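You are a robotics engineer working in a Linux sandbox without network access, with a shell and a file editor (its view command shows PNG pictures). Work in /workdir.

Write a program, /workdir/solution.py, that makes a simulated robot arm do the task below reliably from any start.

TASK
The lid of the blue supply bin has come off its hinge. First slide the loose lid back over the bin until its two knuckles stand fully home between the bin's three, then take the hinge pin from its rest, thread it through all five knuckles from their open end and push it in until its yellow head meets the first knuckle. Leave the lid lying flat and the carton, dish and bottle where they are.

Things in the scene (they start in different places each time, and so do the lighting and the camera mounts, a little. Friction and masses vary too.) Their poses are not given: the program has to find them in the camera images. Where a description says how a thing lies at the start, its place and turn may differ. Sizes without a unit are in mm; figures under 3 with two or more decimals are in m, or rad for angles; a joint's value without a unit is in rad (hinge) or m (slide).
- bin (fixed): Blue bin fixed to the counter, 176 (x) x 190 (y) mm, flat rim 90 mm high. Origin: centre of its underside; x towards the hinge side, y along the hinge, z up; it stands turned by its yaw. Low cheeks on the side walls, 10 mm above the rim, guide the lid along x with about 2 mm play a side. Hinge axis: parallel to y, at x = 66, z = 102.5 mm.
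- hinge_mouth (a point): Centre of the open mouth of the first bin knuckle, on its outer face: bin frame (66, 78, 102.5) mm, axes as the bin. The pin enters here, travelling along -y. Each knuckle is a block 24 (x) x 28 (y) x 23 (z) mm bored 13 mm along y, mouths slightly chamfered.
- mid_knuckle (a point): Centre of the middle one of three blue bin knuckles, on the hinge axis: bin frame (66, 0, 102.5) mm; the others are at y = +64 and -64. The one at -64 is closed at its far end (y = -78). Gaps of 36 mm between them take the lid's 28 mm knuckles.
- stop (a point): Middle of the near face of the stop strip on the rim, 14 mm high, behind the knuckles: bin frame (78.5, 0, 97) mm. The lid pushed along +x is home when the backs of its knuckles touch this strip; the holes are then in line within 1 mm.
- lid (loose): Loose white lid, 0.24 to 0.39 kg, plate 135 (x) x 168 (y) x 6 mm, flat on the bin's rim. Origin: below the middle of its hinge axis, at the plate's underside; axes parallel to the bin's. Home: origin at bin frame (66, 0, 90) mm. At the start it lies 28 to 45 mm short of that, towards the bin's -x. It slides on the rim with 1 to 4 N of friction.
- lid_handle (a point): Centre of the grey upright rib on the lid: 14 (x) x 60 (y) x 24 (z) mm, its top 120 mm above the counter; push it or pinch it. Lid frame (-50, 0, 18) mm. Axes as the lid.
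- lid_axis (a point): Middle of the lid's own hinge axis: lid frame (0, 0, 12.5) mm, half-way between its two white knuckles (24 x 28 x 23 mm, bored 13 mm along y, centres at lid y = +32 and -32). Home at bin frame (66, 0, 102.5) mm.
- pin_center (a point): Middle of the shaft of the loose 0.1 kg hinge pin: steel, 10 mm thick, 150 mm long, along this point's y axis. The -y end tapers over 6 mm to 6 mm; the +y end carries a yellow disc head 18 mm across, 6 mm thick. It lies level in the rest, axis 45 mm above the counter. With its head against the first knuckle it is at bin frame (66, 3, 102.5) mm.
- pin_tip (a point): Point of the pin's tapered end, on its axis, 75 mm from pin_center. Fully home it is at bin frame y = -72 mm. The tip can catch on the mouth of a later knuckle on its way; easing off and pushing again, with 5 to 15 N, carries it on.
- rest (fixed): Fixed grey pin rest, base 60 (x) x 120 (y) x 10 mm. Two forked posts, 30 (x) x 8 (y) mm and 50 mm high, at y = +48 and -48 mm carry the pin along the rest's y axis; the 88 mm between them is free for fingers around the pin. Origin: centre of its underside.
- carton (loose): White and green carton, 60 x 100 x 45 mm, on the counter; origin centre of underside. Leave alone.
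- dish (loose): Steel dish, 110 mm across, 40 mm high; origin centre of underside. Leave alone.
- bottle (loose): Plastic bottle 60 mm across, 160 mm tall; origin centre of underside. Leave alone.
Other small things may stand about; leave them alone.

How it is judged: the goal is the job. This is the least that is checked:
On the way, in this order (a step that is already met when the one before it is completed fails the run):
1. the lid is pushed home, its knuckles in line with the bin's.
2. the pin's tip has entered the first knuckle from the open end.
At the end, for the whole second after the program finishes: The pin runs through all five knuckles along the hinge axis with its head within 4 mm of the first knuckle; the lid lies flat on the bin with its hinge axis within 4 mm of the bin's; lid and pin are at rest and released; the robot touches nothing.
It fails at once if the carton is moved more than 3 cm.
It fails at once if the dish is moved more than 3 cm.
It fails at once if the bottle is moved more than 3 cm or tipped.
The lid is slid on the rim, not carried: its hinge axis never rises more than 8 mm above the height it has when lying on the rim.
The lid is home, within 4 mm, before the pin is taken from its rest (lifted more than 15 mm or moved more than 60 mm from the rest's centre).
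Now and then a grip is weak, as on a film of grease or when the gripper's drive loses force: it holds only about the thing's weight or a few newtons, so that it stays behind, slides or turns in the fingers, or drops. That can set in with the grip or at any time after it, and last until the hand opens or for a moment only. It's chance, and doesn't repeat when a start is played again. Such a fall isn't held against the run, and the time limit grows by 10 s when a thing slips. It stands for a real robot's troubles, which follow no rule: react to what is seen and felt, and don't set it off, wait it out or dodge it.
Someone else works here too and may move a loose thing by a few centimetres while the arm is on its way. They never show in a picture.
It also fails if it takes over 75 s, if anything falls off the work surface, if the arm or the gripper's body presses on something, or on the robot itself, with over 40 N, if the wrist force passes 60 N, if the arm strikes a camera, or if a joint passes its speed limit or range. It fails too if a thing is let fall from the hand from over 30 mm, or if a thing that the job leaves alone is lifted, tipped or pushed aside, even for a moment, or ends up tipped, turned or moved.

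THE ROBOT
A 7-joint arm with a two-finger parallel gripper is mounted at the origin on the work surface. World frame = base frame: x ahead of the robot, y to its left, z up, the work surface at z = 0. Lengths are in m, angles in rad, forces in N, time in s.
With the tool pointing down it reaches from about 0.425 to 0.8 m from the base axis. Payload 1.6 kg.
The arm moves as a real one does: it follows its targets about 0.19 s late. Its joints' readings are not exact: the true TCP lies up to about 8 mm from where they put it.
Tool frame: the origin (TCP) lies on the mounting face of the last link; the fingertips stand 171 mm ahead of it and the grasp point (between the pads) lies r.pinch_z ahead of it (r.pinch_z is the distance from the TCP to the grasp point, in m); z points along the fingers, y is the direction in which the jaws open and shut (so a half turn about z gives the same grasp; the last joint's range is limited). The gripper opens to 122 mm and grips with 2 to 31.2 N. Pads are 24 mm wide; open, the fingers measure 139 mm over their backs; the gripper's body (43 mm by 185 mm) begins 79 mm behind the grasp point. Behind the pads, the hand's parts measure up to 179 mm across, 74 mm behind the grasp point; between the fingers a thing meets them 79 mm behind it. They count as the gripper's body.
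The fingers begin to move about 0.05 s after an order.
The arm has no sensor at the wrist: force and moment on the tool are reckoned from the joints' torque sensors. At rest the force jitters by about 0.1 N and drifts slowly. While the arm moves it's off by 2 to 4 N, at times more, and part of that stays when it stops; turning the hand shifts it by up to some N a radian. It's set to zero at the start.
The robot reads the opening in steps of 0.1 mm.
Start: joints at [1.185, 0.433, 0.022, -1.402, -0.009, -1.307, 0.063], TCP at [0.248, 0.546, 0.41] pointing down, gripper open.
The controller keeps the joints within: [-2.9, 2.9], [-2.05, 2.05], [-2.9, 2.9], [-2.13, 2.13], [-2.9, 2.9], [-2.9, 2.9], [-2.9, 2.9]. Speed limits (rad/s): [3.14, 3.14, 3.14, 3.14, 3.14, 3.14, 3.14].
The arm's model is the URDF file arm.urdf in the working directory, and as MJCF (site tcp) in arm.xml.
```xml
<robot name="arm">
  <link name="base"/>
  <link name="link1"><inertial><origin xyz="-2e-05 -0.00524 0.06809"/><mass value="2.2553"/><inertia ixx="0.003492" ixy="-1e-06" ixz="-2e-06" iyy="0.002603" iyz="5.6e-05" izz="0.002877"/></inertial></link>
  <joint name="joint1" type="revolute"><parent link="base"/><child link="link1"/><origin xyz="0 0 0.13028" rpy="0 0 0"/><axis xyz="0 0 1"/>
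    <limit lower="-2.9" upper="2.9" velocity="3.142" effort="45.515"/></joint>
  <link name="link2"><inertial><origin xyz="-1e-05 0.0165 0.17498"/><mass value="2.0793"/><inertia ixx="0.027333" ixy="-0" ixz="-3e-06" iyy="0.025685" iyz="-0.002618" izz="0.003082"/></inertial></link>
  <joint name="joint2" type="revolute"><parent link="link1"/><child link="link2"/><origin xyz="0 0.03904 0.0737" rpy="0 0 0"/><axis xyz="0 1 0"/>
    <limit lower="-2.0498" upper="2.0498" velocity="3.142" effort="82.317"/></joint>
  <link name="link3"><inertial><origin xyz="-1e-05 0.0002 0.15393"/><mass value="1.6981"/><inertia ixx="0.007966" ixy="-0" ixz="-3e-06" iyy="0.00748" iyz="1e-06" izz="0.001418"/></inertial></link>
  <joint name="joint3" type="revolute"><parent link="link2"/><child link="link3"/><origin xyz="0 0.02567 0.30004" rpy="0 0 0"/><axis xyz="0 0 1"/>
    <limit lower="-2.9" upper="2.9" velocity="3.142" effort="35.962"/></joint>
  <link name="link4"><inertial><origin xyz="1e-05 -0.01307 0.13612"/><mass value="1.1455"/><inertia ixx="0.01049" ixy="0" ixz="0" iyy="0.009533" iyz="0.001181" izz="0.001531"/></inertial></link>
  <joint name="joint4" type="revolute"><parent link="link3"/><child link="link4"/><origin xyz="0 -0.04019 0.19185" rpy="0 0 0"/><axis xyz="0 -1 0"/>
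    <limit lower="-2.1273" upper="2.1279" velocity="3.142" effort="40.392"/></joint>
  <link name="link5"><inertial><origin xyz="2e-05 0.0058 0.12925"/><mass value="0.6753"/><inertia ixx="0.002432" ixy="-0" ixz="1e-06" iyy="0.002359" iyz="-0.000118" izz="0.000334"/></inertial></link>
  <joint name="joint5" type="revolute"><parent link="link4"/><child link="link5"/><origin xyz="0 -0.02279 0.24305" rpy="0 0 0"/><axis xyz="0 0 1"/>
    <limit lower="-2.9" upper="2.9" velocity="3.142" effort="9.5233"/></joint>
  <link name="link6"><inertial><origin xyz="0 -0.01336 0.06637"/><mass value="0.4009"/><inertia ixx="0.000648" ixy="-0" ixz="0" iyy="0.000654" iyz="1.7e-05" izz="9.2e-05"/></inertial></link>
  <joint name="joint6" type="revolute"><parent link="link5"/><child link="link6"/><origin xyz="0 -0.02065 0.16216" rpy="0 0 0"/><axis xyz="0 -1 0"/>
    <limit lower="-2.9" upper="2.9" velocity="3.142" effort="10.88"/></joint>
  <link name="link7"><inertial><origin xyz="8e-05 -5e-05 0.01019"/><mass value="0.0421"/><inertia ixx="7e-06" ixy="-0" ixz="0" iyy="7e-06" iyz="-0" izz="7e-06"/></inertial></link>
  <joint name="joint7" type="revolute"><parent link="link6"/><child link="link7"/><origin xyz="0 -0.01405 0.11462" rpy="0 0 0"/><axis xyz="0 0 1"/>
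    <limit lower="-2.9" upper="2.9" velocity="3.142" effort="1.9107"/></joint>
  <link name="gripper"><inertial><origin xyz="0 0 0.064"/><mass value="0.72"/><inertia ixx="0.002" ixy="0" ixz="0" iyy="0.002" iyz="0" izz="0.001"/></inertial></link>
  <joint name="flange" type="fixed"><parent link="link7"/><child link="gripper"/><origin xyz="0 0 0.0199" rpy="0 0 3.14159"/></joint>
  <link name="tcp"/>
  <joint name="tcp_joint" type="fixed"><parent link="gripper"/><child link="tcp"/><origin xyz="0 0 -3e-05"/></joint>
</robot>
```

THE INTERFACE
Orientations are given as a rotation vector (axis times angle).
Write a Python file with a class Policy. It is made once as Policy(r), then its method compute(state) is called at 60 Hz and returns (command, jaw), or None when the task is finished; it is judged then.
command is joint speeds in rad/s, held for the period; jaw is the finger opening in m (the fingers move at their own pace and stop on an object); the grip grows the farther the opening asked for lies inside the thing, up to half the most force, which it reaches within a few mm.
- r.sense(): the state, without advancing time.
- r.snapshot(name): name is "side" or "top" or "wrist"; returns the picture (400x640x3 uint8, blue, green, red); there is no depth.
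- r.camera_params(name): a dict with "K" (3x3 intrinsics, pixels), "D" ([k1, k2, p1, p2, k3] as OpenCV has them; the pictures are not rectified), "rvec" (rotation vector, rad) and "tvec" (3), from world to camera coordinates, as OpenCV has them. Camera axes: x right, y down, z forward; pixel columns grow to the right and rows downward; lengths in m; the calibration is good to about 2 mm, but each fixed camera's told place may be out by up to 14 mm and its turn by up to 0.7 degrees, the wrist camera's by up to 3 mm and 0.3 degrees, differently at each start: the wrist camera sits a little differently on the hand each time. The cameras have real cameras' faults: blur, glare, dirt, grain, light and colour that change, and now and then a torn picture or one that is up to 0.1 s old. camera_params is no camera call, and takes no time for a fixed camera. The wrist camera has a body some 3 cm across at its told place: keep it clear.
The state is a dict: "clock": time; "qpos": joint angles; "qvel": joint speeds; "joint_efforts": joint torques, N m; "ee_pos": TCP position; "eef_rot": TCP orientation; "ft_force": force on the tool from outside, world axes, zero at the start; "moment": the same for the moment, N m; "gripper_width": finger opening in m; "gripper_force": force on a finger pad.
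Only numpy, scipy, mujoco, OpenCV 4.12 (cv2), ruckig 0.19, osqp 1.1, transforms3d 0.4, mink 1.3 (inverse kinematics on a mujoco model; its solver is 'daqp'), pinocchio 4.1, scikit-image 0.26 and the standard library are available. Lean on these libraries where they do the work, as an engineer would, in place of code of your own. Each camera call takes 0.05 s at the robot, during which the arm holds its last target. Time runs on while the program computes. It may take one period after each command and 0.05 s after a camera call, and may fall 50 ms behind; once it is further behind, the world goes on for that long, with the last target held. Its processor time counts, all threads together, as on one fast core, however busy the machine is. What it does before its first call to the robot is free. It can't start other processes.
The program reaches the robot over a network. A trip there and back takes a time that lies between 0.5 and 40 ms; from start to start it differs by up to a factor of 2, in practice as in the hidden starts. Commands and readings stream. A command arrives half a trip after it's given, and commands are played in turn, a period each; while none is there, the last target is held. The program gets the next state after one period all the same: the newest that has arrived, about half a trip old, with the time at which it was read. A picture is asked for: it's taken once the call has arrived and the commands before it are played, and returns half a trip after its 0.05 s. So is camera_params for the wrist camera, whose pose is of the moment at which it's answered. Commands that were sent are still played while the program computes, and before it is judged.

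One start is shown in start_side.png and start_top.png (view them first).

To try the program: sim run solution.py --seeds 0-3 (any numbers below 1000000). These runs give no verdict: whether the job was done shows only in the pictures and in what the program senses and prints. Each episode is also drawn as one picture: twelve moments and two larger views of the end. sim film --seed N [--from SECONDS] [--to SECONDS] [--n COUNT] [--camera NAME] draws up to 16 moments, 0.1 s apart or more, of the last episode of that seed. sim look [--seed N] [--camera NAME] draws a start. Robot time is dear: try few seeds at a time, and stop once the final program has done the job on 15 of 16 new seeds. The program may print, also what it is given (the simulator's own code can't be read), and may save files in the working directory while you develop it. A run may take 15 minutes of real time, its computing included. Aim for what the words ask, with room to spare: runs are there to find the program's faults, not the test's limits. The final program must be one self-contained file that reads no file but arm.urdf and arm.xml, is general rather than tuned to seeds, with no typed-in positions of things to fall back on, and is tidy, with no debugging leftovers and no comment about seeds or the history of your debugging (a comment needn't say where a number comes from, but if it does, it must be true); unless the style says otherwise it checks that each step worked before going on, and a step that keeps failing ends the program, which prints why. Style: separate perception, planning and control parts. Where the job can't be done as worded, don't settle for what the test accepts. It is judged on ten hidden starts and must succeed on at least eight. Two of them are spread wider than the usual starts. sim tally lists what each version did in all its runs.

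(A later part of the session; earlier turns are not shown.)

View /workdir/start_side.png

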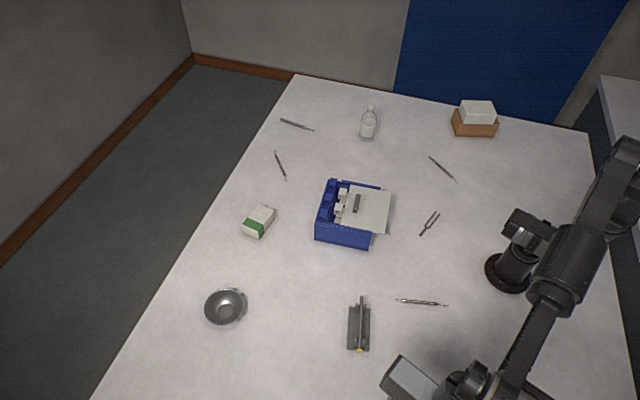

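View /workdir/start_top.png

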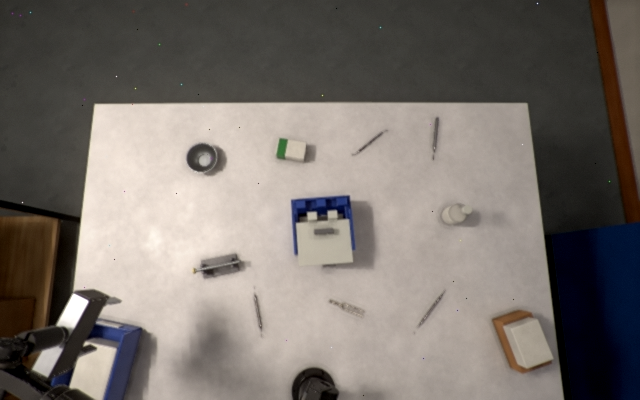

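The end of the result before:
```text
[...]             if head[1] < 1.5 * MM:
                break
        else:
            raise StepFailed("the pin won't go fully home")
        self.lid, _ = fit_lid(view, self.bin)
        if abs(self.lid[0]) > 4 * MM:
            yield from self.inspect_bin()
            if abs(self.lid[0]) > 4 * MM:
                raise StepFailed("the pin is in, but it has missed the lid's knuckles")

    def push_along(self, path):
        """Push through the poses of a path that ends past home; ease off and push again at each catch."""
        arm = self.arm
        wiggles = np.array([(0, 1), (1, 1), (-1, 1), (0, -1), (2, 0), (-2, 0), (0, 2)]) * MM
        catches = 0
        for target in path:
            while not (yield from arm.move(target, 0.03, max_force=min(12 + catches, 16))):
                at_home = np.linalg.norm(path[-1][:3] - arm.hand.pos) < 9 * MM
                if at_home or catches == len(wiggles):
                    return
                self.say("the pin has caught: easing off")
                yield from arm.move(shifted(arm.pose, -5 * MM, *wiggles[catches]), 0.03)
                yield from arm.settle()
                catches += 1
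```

```bash
cd /workdir; python3 - <<'E'
import sys; sys.path.insert(0,'dev'); from sub import *
f='dev/e_pol.py'
sub(f,('''        self.held = frame(self.axial_slip(), 0, 0) @ self.held
        for _ in range(3):
            seen, support = fit_held_pin(self.picture("wrist"), self.arm.hand @ self.pads, self.held)
            if support > 0.6:
                break
        else:
''','''        expected = self.held
        for _ in range(3):
            seen, support = fit_held_pin(self.picture("wrist"), self.arm.hand @ self.pads, expected)
            if support > 0.6:
                break
            expected = self.held @ frame(self.axial_slip(), 0, 0)  # a pin that slid back shows less shaft
        else:
'''),('''            self.held = frame(0, 0, shift / 3) @ self.held
''','''            self.held = frame(0, 0, shift / 3) @ expected
        self.held = self.held @ frame(self.axial_slip(), 0, 0)
'''),
('''        for hand, arm.jaw in grasps(self.pin, self.bin, self.rest):
''','''        for hand, opening in grasps(self.pin, self.bin, self.rest):
            arm.jaw = opening
'''),
('''            self.lid = None
            raise Setback("the lid is no longer home")''','''            self.lid = None
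            del self.bin_seen_by["top"]  # the wrist camera decides; a false alarm must not repeat
            raise Setback("the lid seems to have left home")'''),
('''        for _ in range(4):
            yield from self.arm.move(over_bin(self.bin, 0.005, -0.028, height))''','''        for needed in (0.75, 0.75, 0.65, 0.55):
            yield from self.arm.move(over_bin(self.bin, *BIN_VIEWPOINT, height))'''),
("            if support > 0.75:\n","            if support > needed:\n"),
('''                if support > 0.5:
                    return''','''                if support > needed - 0.2:
                    return'''),
("over_bin(self.bin, 0.005, -0.028, 0.215)","over_bin(self.bin, *BIN_VIEWPOINT, 0.215)"),
("    def sight_from_above(self, place):\n",'    def sight_from_above(self, place):\n        """Look for the pin from high over a place; a second picture is taken if the first shows none."""\n'),
("    def lid_is_home(self):\n",'    def lid_is_home(self):\n        """Whether the outer ends of both its knuckles have reached the hinge axis."""\n'))
sub('dev/d_ctl.py',("TRAVEL_Z = 0.15\n","TRAVEL_Z = 0.15\nBIN_VIEWPOINT = (5 * MM, -28 * MM)  # hand place in the bin's frame from which the camera sees all of the bin\n"))
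sub('dev/c_per.py',("    b, g, r = cv2.split(cv2.GaussianBlur(cv2.medianBlur(view.balanced, 3), (0, 0), 0.7 if view.tool is None else 1.5))\n","    blur = 0.7 if view.tool is None else 1.5\n    b, g, r = cv2.split(cv2.GaussianBlur(cv2.medianBlur(view.balanced, 3), (0, 0), blur))\n"))
E
cat dev/a_head.py dev/b_view.py dev/c_per.py dev/d_ctl.py dev/e_pol.py > solution.py; awk 'length>120{print FNR": "$0}' solution.py; grep -E "^(def|class) " solution.py | cut -d'(' -f1 | sort | uniq -d; wc -l dev/[a-e]_*.py; sim run solution.py --seeds 100-107
```

```text
427:         if in_reach and vivid and 0.12 * small < len(core) < 1.5 * large and np.ptp(core, axis=0).max() ** 2 < 2.5 * large:
  108 dev/a_head.py
  209 dev/b_view.py
  328 dev/c_per.py
  192 dev/d_ctl.py
  346 dev/e_pol.py
 1183 total
seed 100: ran (45.74 s, 0.33 s of it while the program computed)
  peaks (forces smoothed over 0.04 s; joint_speed as a share of its limit): {'wrist_N': 9.31, 'joint_speed': 0.28}
  printed:
     14.3 s  lid pushed: it is 0.0 mm short of home
     24.2 s  pin gripped
     34.2 s  pin fed in 66 mm
     44.4 s  pin pushed: its head is 0.4 mm from the knuckle
     44.4 s  done: the lid is home and the pin is seated
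seed 101: ran (42.92 s, 0.26 s of it while the program computed)
  peaks (forces smoothed over 0.04 s; joint_speed as a share of its limit): {'wrist_N': 9.03, 'joint_speed': 0.26}
  printed:
     12.7 s  lid pushed: it is 0.0 mm short of home
     22.3 s  pin gripped
     31.5 s  pin fed in 64 mm
     41.6 s  pin pushed: its head is 0.0 mm from the knuckle
     41.6 s  done: the lid is home and the pin is seated
seed 102: ran (53.16 s, 0.44 s of it while the program computed)
  peaks (forces smoothed over 0.04 s; joint_speed as a share of its limit): {'wrist_N': 8.83, 'joint_speed': 0.33}
  printed:
     12.4 s  lid pushed: it is 0.0 mm short of home
     21.9 s  pin gripped
     22.8 s  trying again: the grip has gone weak
     32.3 s  pin gripped
     36.6 s  the pin's tip has shifted -3.3 mm in the hand
     41.8 s  pin fed in 63 mm
     51.9 s  pin pushed: its head is 0.0 mm from the knuckle
     51.9 s  done: the lid is home and the pin is seated
seed 103: ran (43.05 s, 0.32 s of it while the program computed)
  peaks (forces smoothed over 0.04 s; joint_speed as a share of its limit): {'wrist_N': 8.89, 'joint_speed': 0.26}
  printed:
     12.6 s  lid pushed: it is 0.0 mm short of home
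     22.6 s  pin gripped
     31.8 s  pin fed in 65 mm
     41.8 s  pin pushed: its head is 0.0 mm from the knuckle
     41.8 s  done: the lid is home and the pin is seated
seed 104: ran (42.67 s, 0.35 s of it while the program computed)
  peaks (forces smoothed over 0.04 s; joint_speed as a share of its limit): {'wrist_N': 9.09, 'joint_speed': 0.31}
  printed:
     12.9 s  lid pushed: it is 0.0 mm short of home
     22.1 s  pin gripped
     31.2 s  pin fed in 66 mm
     41.4 s  pin pushed: its head is 0.6 mm from the knuckle
     41.4 s  done: the lid is home and the pin is seated
seed 105: ran (42.36 s, 0.4 s of it while the program computed)
  peaks (forces smoothed over 0.04 s; joint_speed as a share of its limit): {'wrist_N': 9.62, 'joint_speed': 0.28}
  printed:
     12.2 s  lid pushed: it is 0.0 mm short of home
     21.8 s  pin gripped
     30.9 s  pin fed in 66 mm
     41.1 s  pin pushed: its head is 0.1 mm from the knuckle
     41.1 s  done: the lid is home and the pin is seated
seed 106: ran (41.69 s, 0.3 s of it while the program computed)
  peaks (forces smoothed over 0.04 s; joint_speed as a share of its limit): {'wrist_N': 10.33, 'joint_speed': 0.28}
  printed:
     12.2 s  lid pushed: it is 0.0 mm short of home
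     21.4 s  pin gripped
     30.2 s  pin fed in 65 mm
     40.4 s  pin pushed: its head is 0.3 mm from the knuckle
     40.4 s  done: the lid is home and the pin is seated
seed 107: ran (44.08 s, 0.24 s of it while the program computed)
  peaks (forces smoothed over 0.04 s; joint_speed as a share of its limit): {'wrist_N': 9.41, 'joint_speed': 0.44}
  printed:
     14.2 s  lid pushed: it is 0.0 mm short of home
     23.5 s  pin gripped
     32.5 s  pin fed in 65 mm
     42.8 s  pin pushed: its head is 0.0 mm from the knuckle
     42.8 s  done: the lid is home and the pin is seated
seed 100 drawn, picture: /workdir/pics/film_55_100.png
seed 101 drawn, picture: /workdir/pics/film_55_101.png
seed 102 drawn, picture: /workdir/pics/film_55_102.png
seed 103 drawn, picture: /workdir/pics/film_55_103.png
seed 104 drawn, picture: /workdir/pics/film_55_104.png
seed 105 drawn, picture: /workdir/pics/film_55_105.png
seed 106 drawn, picture: /workdir/pics/film_55_106.png
seed 107 drawn, picture: /workdir/pics/film_55_107.png
8 run
```

```bash
cd /workdir; sim run solution.py --seeds 108-115 | grep -v drawn; python3 - <<'E'
import glob,cv2,numpy as np
W=[];T=[]
for s in range(100,116):
    im=cv2.imread(sorted(glob.glob(f'pics/film_*_{s}.png'))[-1]); a=im[675:900,60:420].copy(); b=cv2.resize(im[760:1125,640:1180],(333,225),interpolation=cv2.INTER_AREA)
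    cv2.putText(a,str(s),(5,215),0,.7,(0,0,255),2); W.append(np.hstack([a[:,:300],b]))
W+= [W[0]*0]*2
cv2.imwrite('dev/v.png',np.vstack([np.hstack(W[i:i+3]) for i in range(0,18,3)]))
E
```

View /workdir/dev/v.png

```text
seed 108: ran (44.33 s, 0.23 s of it while the program computed)
  peaks (forces smoothed over 0.04 s; joint_speed as a share of its limit): {'wrist_N': 10.05, 'joint_speed': 0.28}
  printed:
     12.9 s  lid pushed: it is 0.0 mm short of home
     23.3 s  pin gripped
     32.8 s  pin fed in 65 mm
     43.0 s  pin pushed: its head is 0.0 mm from the knuckle
     43.0 s  done: the lid is home and the pin is seated
seed 109: ran (45.9 s, 0.26 s of it while the program computed)
  peaks (forces smoothed over 0.04 s; joint_speed as a share of its limit): {'wrist_N': 8.95, 'joint_speed': 0.28}
  printed:
     14.4 s  lid pushed: it is 0.0 mm short of home
     24.6 s  pin gripped
     34.3 s  pin fed in 65 mm
     44.6 s  pin pushed: its head is 0.1 mm from the knuckle
     44.6 s  done: the lid is home and the pin is seated
seed 110: ran (42.87 s, 0.28 s of it while the program computed)
  peaks (forces smoothed over 0.04 s; joint_speed as a share of its limit): {'wrist_N': 9.79, 'joint_speed': 0.29}
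  printed:
     12.4 s  lid pushed: it is 0.0 mm short of home
     22.0 s  pin gripped
     31.3 s  pin fed in 66 mm
     41.6 s  pin pushed: its head is 0.1 mm from the knuckle
     41.6 s  done: the lid is home and the pin is seated
seed 111: ran (43.6 s, 0.28 s of it while the program computed)
  peaks (forces smoothed over 0.04 s; joint_speed as a share of its limit): {'wrist_N': 9.51, 'joint_speed': 0.3}
  printed:
     13.7 s  lid pushed: it is 0.0 mm short of home
     23.3 s  pin gripped
     32.3 s  pin fed in 66 mm
     42.3 s  pin pushed: its head is 0.3 mm from the knuckle
     42.3 s  done: the lid is home and the pin is seated
seed 112: ran (44.01 s, 0.3 s of it while the program computed)
  peaks (forces smoothed over 0.04 s; joint_speed as a share of its limit): {'wrist_N': 9.33, 'joint_speed': 0.41}
  printed:
     12.6 s  lid pushed: it is 0.0 mm short of home
     22.8 s  pin gripped
     32.6 s  pin fed in 69 mm
     42.7 s  pin pushed: its head is 0.0 mm from the knuckle
     42.7 s  done: the lid is home and the pin is seated
seed 113: ran (42.85 s, 0.34 s of it while the program computed)
  peaks (forces smoothed over 0.04 s; joint_speed as a share of its limit): {'wrist_N': 9.0, 'joint_speed': 0.34}
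  printed:
     12.6 s  lid pushed: it is 0.0 mm short of home
     22.1 s  pin gripped
     31.3 s  pin fed in 63 mm
     41.5 s  pin pushed: its head is 0.0 mm from the knuckle
     41.5 s  done: the lid is home and the pin is seated
seed 114: ran (43.83 s, 0.35 s of it while the program computed)
  peaks (forces smoothed over 0.04 s; joint_speed as a share of its limit): {'wrist_N': 9.85, 'joint_speed': 0.29}
  printed:
     12.8 s  lid pushed: it is 0.0 mm short of home
     22.7 s  pin gripped
     32.4 s  pin fed in 67 mm
     42.5 s  pin pushed: its head is 0.3 mm from the knuckle
     42.5 s  done: the lid is home and the pin is seated
seed 115: ran (42.96 s, 0.33 s of it while the program computed)
  peaks (forces smoothed over 0.04 s; joint_speed as a share of its limit): {'wrist_N': 9.18, 'joint_speed': 0.39}
  printed:
     12.7 s  lid pushed: it is 0.0 mm short of home
     22.4 s  pin gripped
     31.6 s  pin fed in 67 mm
     41.7 s  pin pushed: its head is 0.2 mm from the knuckle
     41.7 s  done: the lid is home and the pin is seated
8 run
```

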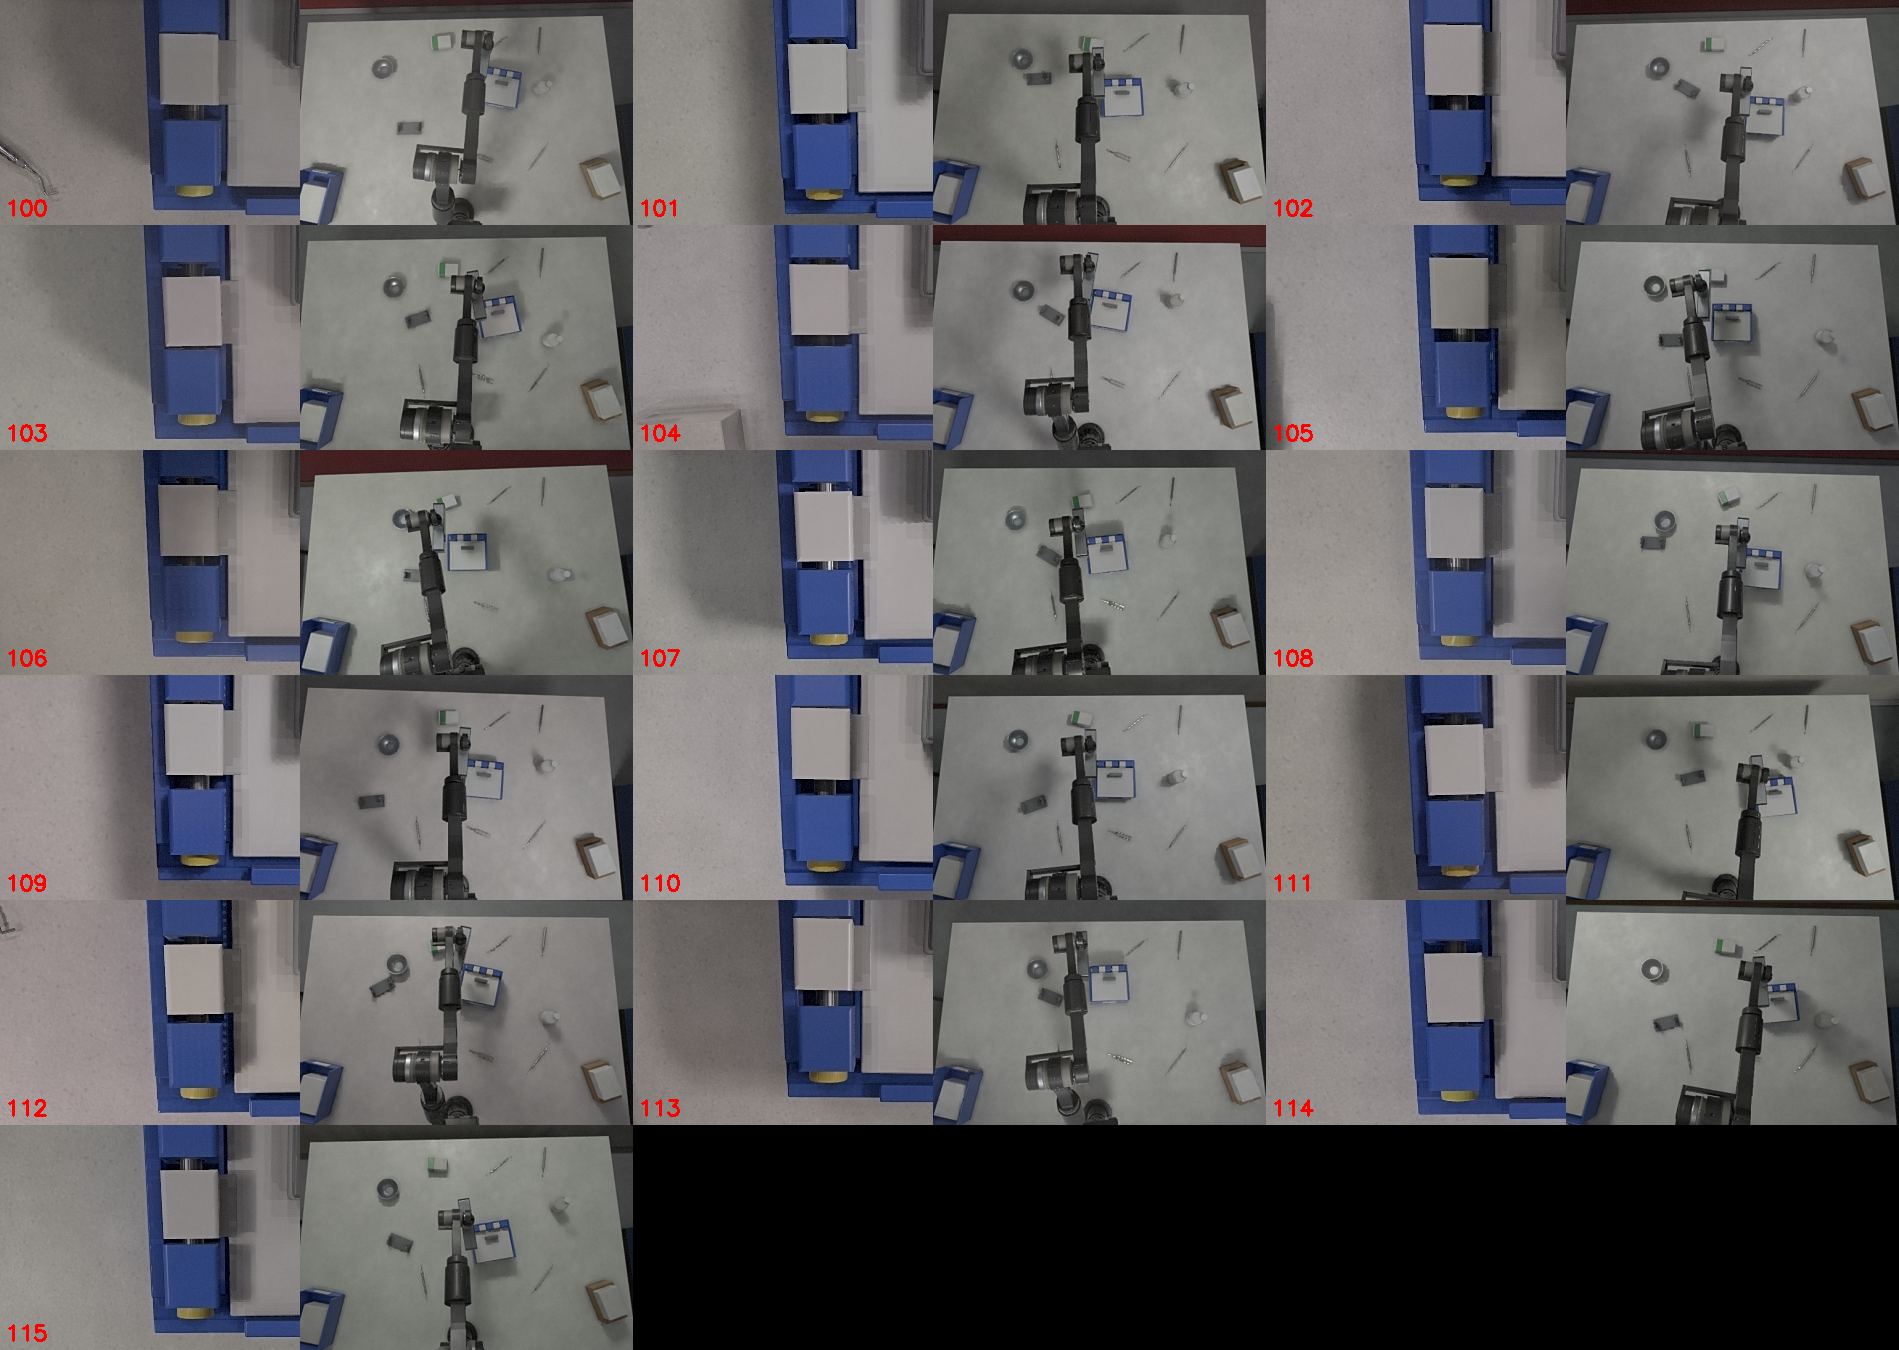

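```bash
cd /workdir; sim tally | tail -25; grep -n -i -E "seed|debug|pickle|open\(|imwrite" solution.py; sed -n 1,60p solution.py
```

```text
versions 1-5: 22 runs
version 6, dev/rec.py: 4 runs, on seeds 6-9; peak wrist force 38 N, highest fall 114 mm, largest shift of a thing to be left alone 0 mm
version 7, dev/rec.py: 2 runs, on seeds 7,9; peak wrist force 60 N, highest fall 114 mm, largest shift of a thing to be left alone 0 mm
version 8, dev/rec.py: 1 runs, on seeds 9; peak wrist force 10 N, highest fall 70 mm, largest shift of a thing to be left alone 0 mm
version 9, dev/rec.py: 6 runs, on seeds 10-15; peak wrist force 10 N, highest fall 0 mm, largest shift of a thing to be left alone 0 mm
version 10, dev/rec.py: 1 runs, on seeds 9; peak wrist force 11 N, highest fall 67 mm, largest shift of a thing to be left alone 0 mm
version 11, dev/rec.py: 1 runs, on seeds 16; peak wrist force 10 N, highest fall 23 mm, largest shift of a thing to be left alone 0 mm
version 12, dev/rec.py: 1 runs, on seeds 17; peak wrist force 10 N, highest fall 2 mm, largest shift of a thing to be left alone 0 mm
version 13, dev/rec.py: 1 runs, on seeds 18; peak wrist force 9 N, highest fall 0 mm, largest shift of a thing to be left alone 0 mm
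version 14, dev/rec.py: 1 runs, on seeds 19; peak wrist force 12 N, highest fall 0 mm, largest shift of a thing to be left alone 0 mm
version 15, dev/rec.py: 1 runs, on seeds 19; peak wrist force 10 N, highest fall 0 mm, largest shift of a thing to be left alone 0 mm
version 16, dev/rec.py: 6 runs, on seeds 20-25; peak wrist force 10 N, highest fall 0 mm, largest shift of a thing to be left alone 0 mm
version 17, solution.py as it stands: 16 runs, on seeds 100-115; peak wrist force 10 N, highest fall 1 mm, largest shift of a thing to be left alone 0 mm
"""Slide the bin's lid home, then thread the hinge pin through its five knuckles.

Perception  fits edge models of fingers, bin, lid and pin to the camera pictures.
Planning    turns those estimates into hand poses.
Control     follows hand poses with jerk-limited, force-guarded moves.
Policy      runs the steps in order, checks each one and repeats those that failed.

Lengths are in m. A hand pose is (x, y, z, yaw, pitch, roll) of the grasp point: without pitch and
roll the fingers point down and the tool's x axis (the camera's side) points along yaw.
"""
import itertools
from collections import deque
from dataclasses import dataclass
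from functools import cached_property

import cv2
import mink
import mujoco
import numpy as np
from ruckig import InputParameter, Ruckig, Trajectory
from scipy.ndimage import gaussian_filter1d, maximum_filter1d
from scipy.spatial.transform import Rotation

MM = 1e-3
DT = 1 / 60
UP = np.array([0.0, 0.0, 1.0])


def box(xs, ys, zs):
    """Corners, in m, of a box whose extents are given in mm."""
    return np.array(list(itertools.product(xs, ys, zs)), float) * MM


# Bin frame. The extents of cheeks and stop strip were measured in wrist pictures.
RIM_Z = 90 * MM
LID_HOME = np.array([66, 0, 90]) * MM
MOUTH = np.array([66, 78, 102.5]) * MM
BIN_BOXES = [box((-88, 88), (-95, 95), (0, 90)), box((78.5, 86.5), (-75, 75), (90, 104)),
             box((-88, 41.5), (87, 95), (90, 100)), box((-88, 41.5), (-95, -87), (90, 100)),
             *(box((54, 78), (y - 14, y + 14), (91, 114)) for y in (-64, 0, 64))]
# Lid frame. The plate's front edge was measured in wrist pictures.
LID_BOXES = [box((-150.5, -15.5), (-84, 84), (0, 6)),
             *(box((-16, -12), (y - 14, y + 14), (0, 5)) for y in (-32, 32)),
             *(box((-12, 12), (y - 14, y + 14), (1, 24)) for y in (-32, 32))]
RIB = box((-57, -43), (-30, 30), (6, 30))
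# Pin frame: x towards the tip, origin where the pin is gripped, near its centre of mass.
TIP_X, HEAD_X = 82 * MM, -68 * MM
PIN_RADIUS, PIN_TAPER, TIP_RADIUS = 5 * MM, 6 * MM, 3 * MM
HEAD_RADIUS, HEAD_THICKNESS = 9 * MM, 6 * MM
HEAD_CENTRE = np.array([HEAD_X - HEAD_THICKNESS / 2, 0, 0])
BORE_PLAY = 1.5 * MM
REST_Z = 45 * MM
# The rest's posts, in the frame of the pin that lies on them.
REST_POSTS = [box((x - 4, x + 4), (-15, 15), (-45, 5)) for x in (7 - 48, 7 + 48)]
# Hand.
FINGERTIP_Z, PAD_HALF_WIDTH, FINGER_THICKNESS = 171 * MM, 12 * MM, 8.7 * MM
JAW_OPEN = 122 * MM


class StepFailed(Exception):
```

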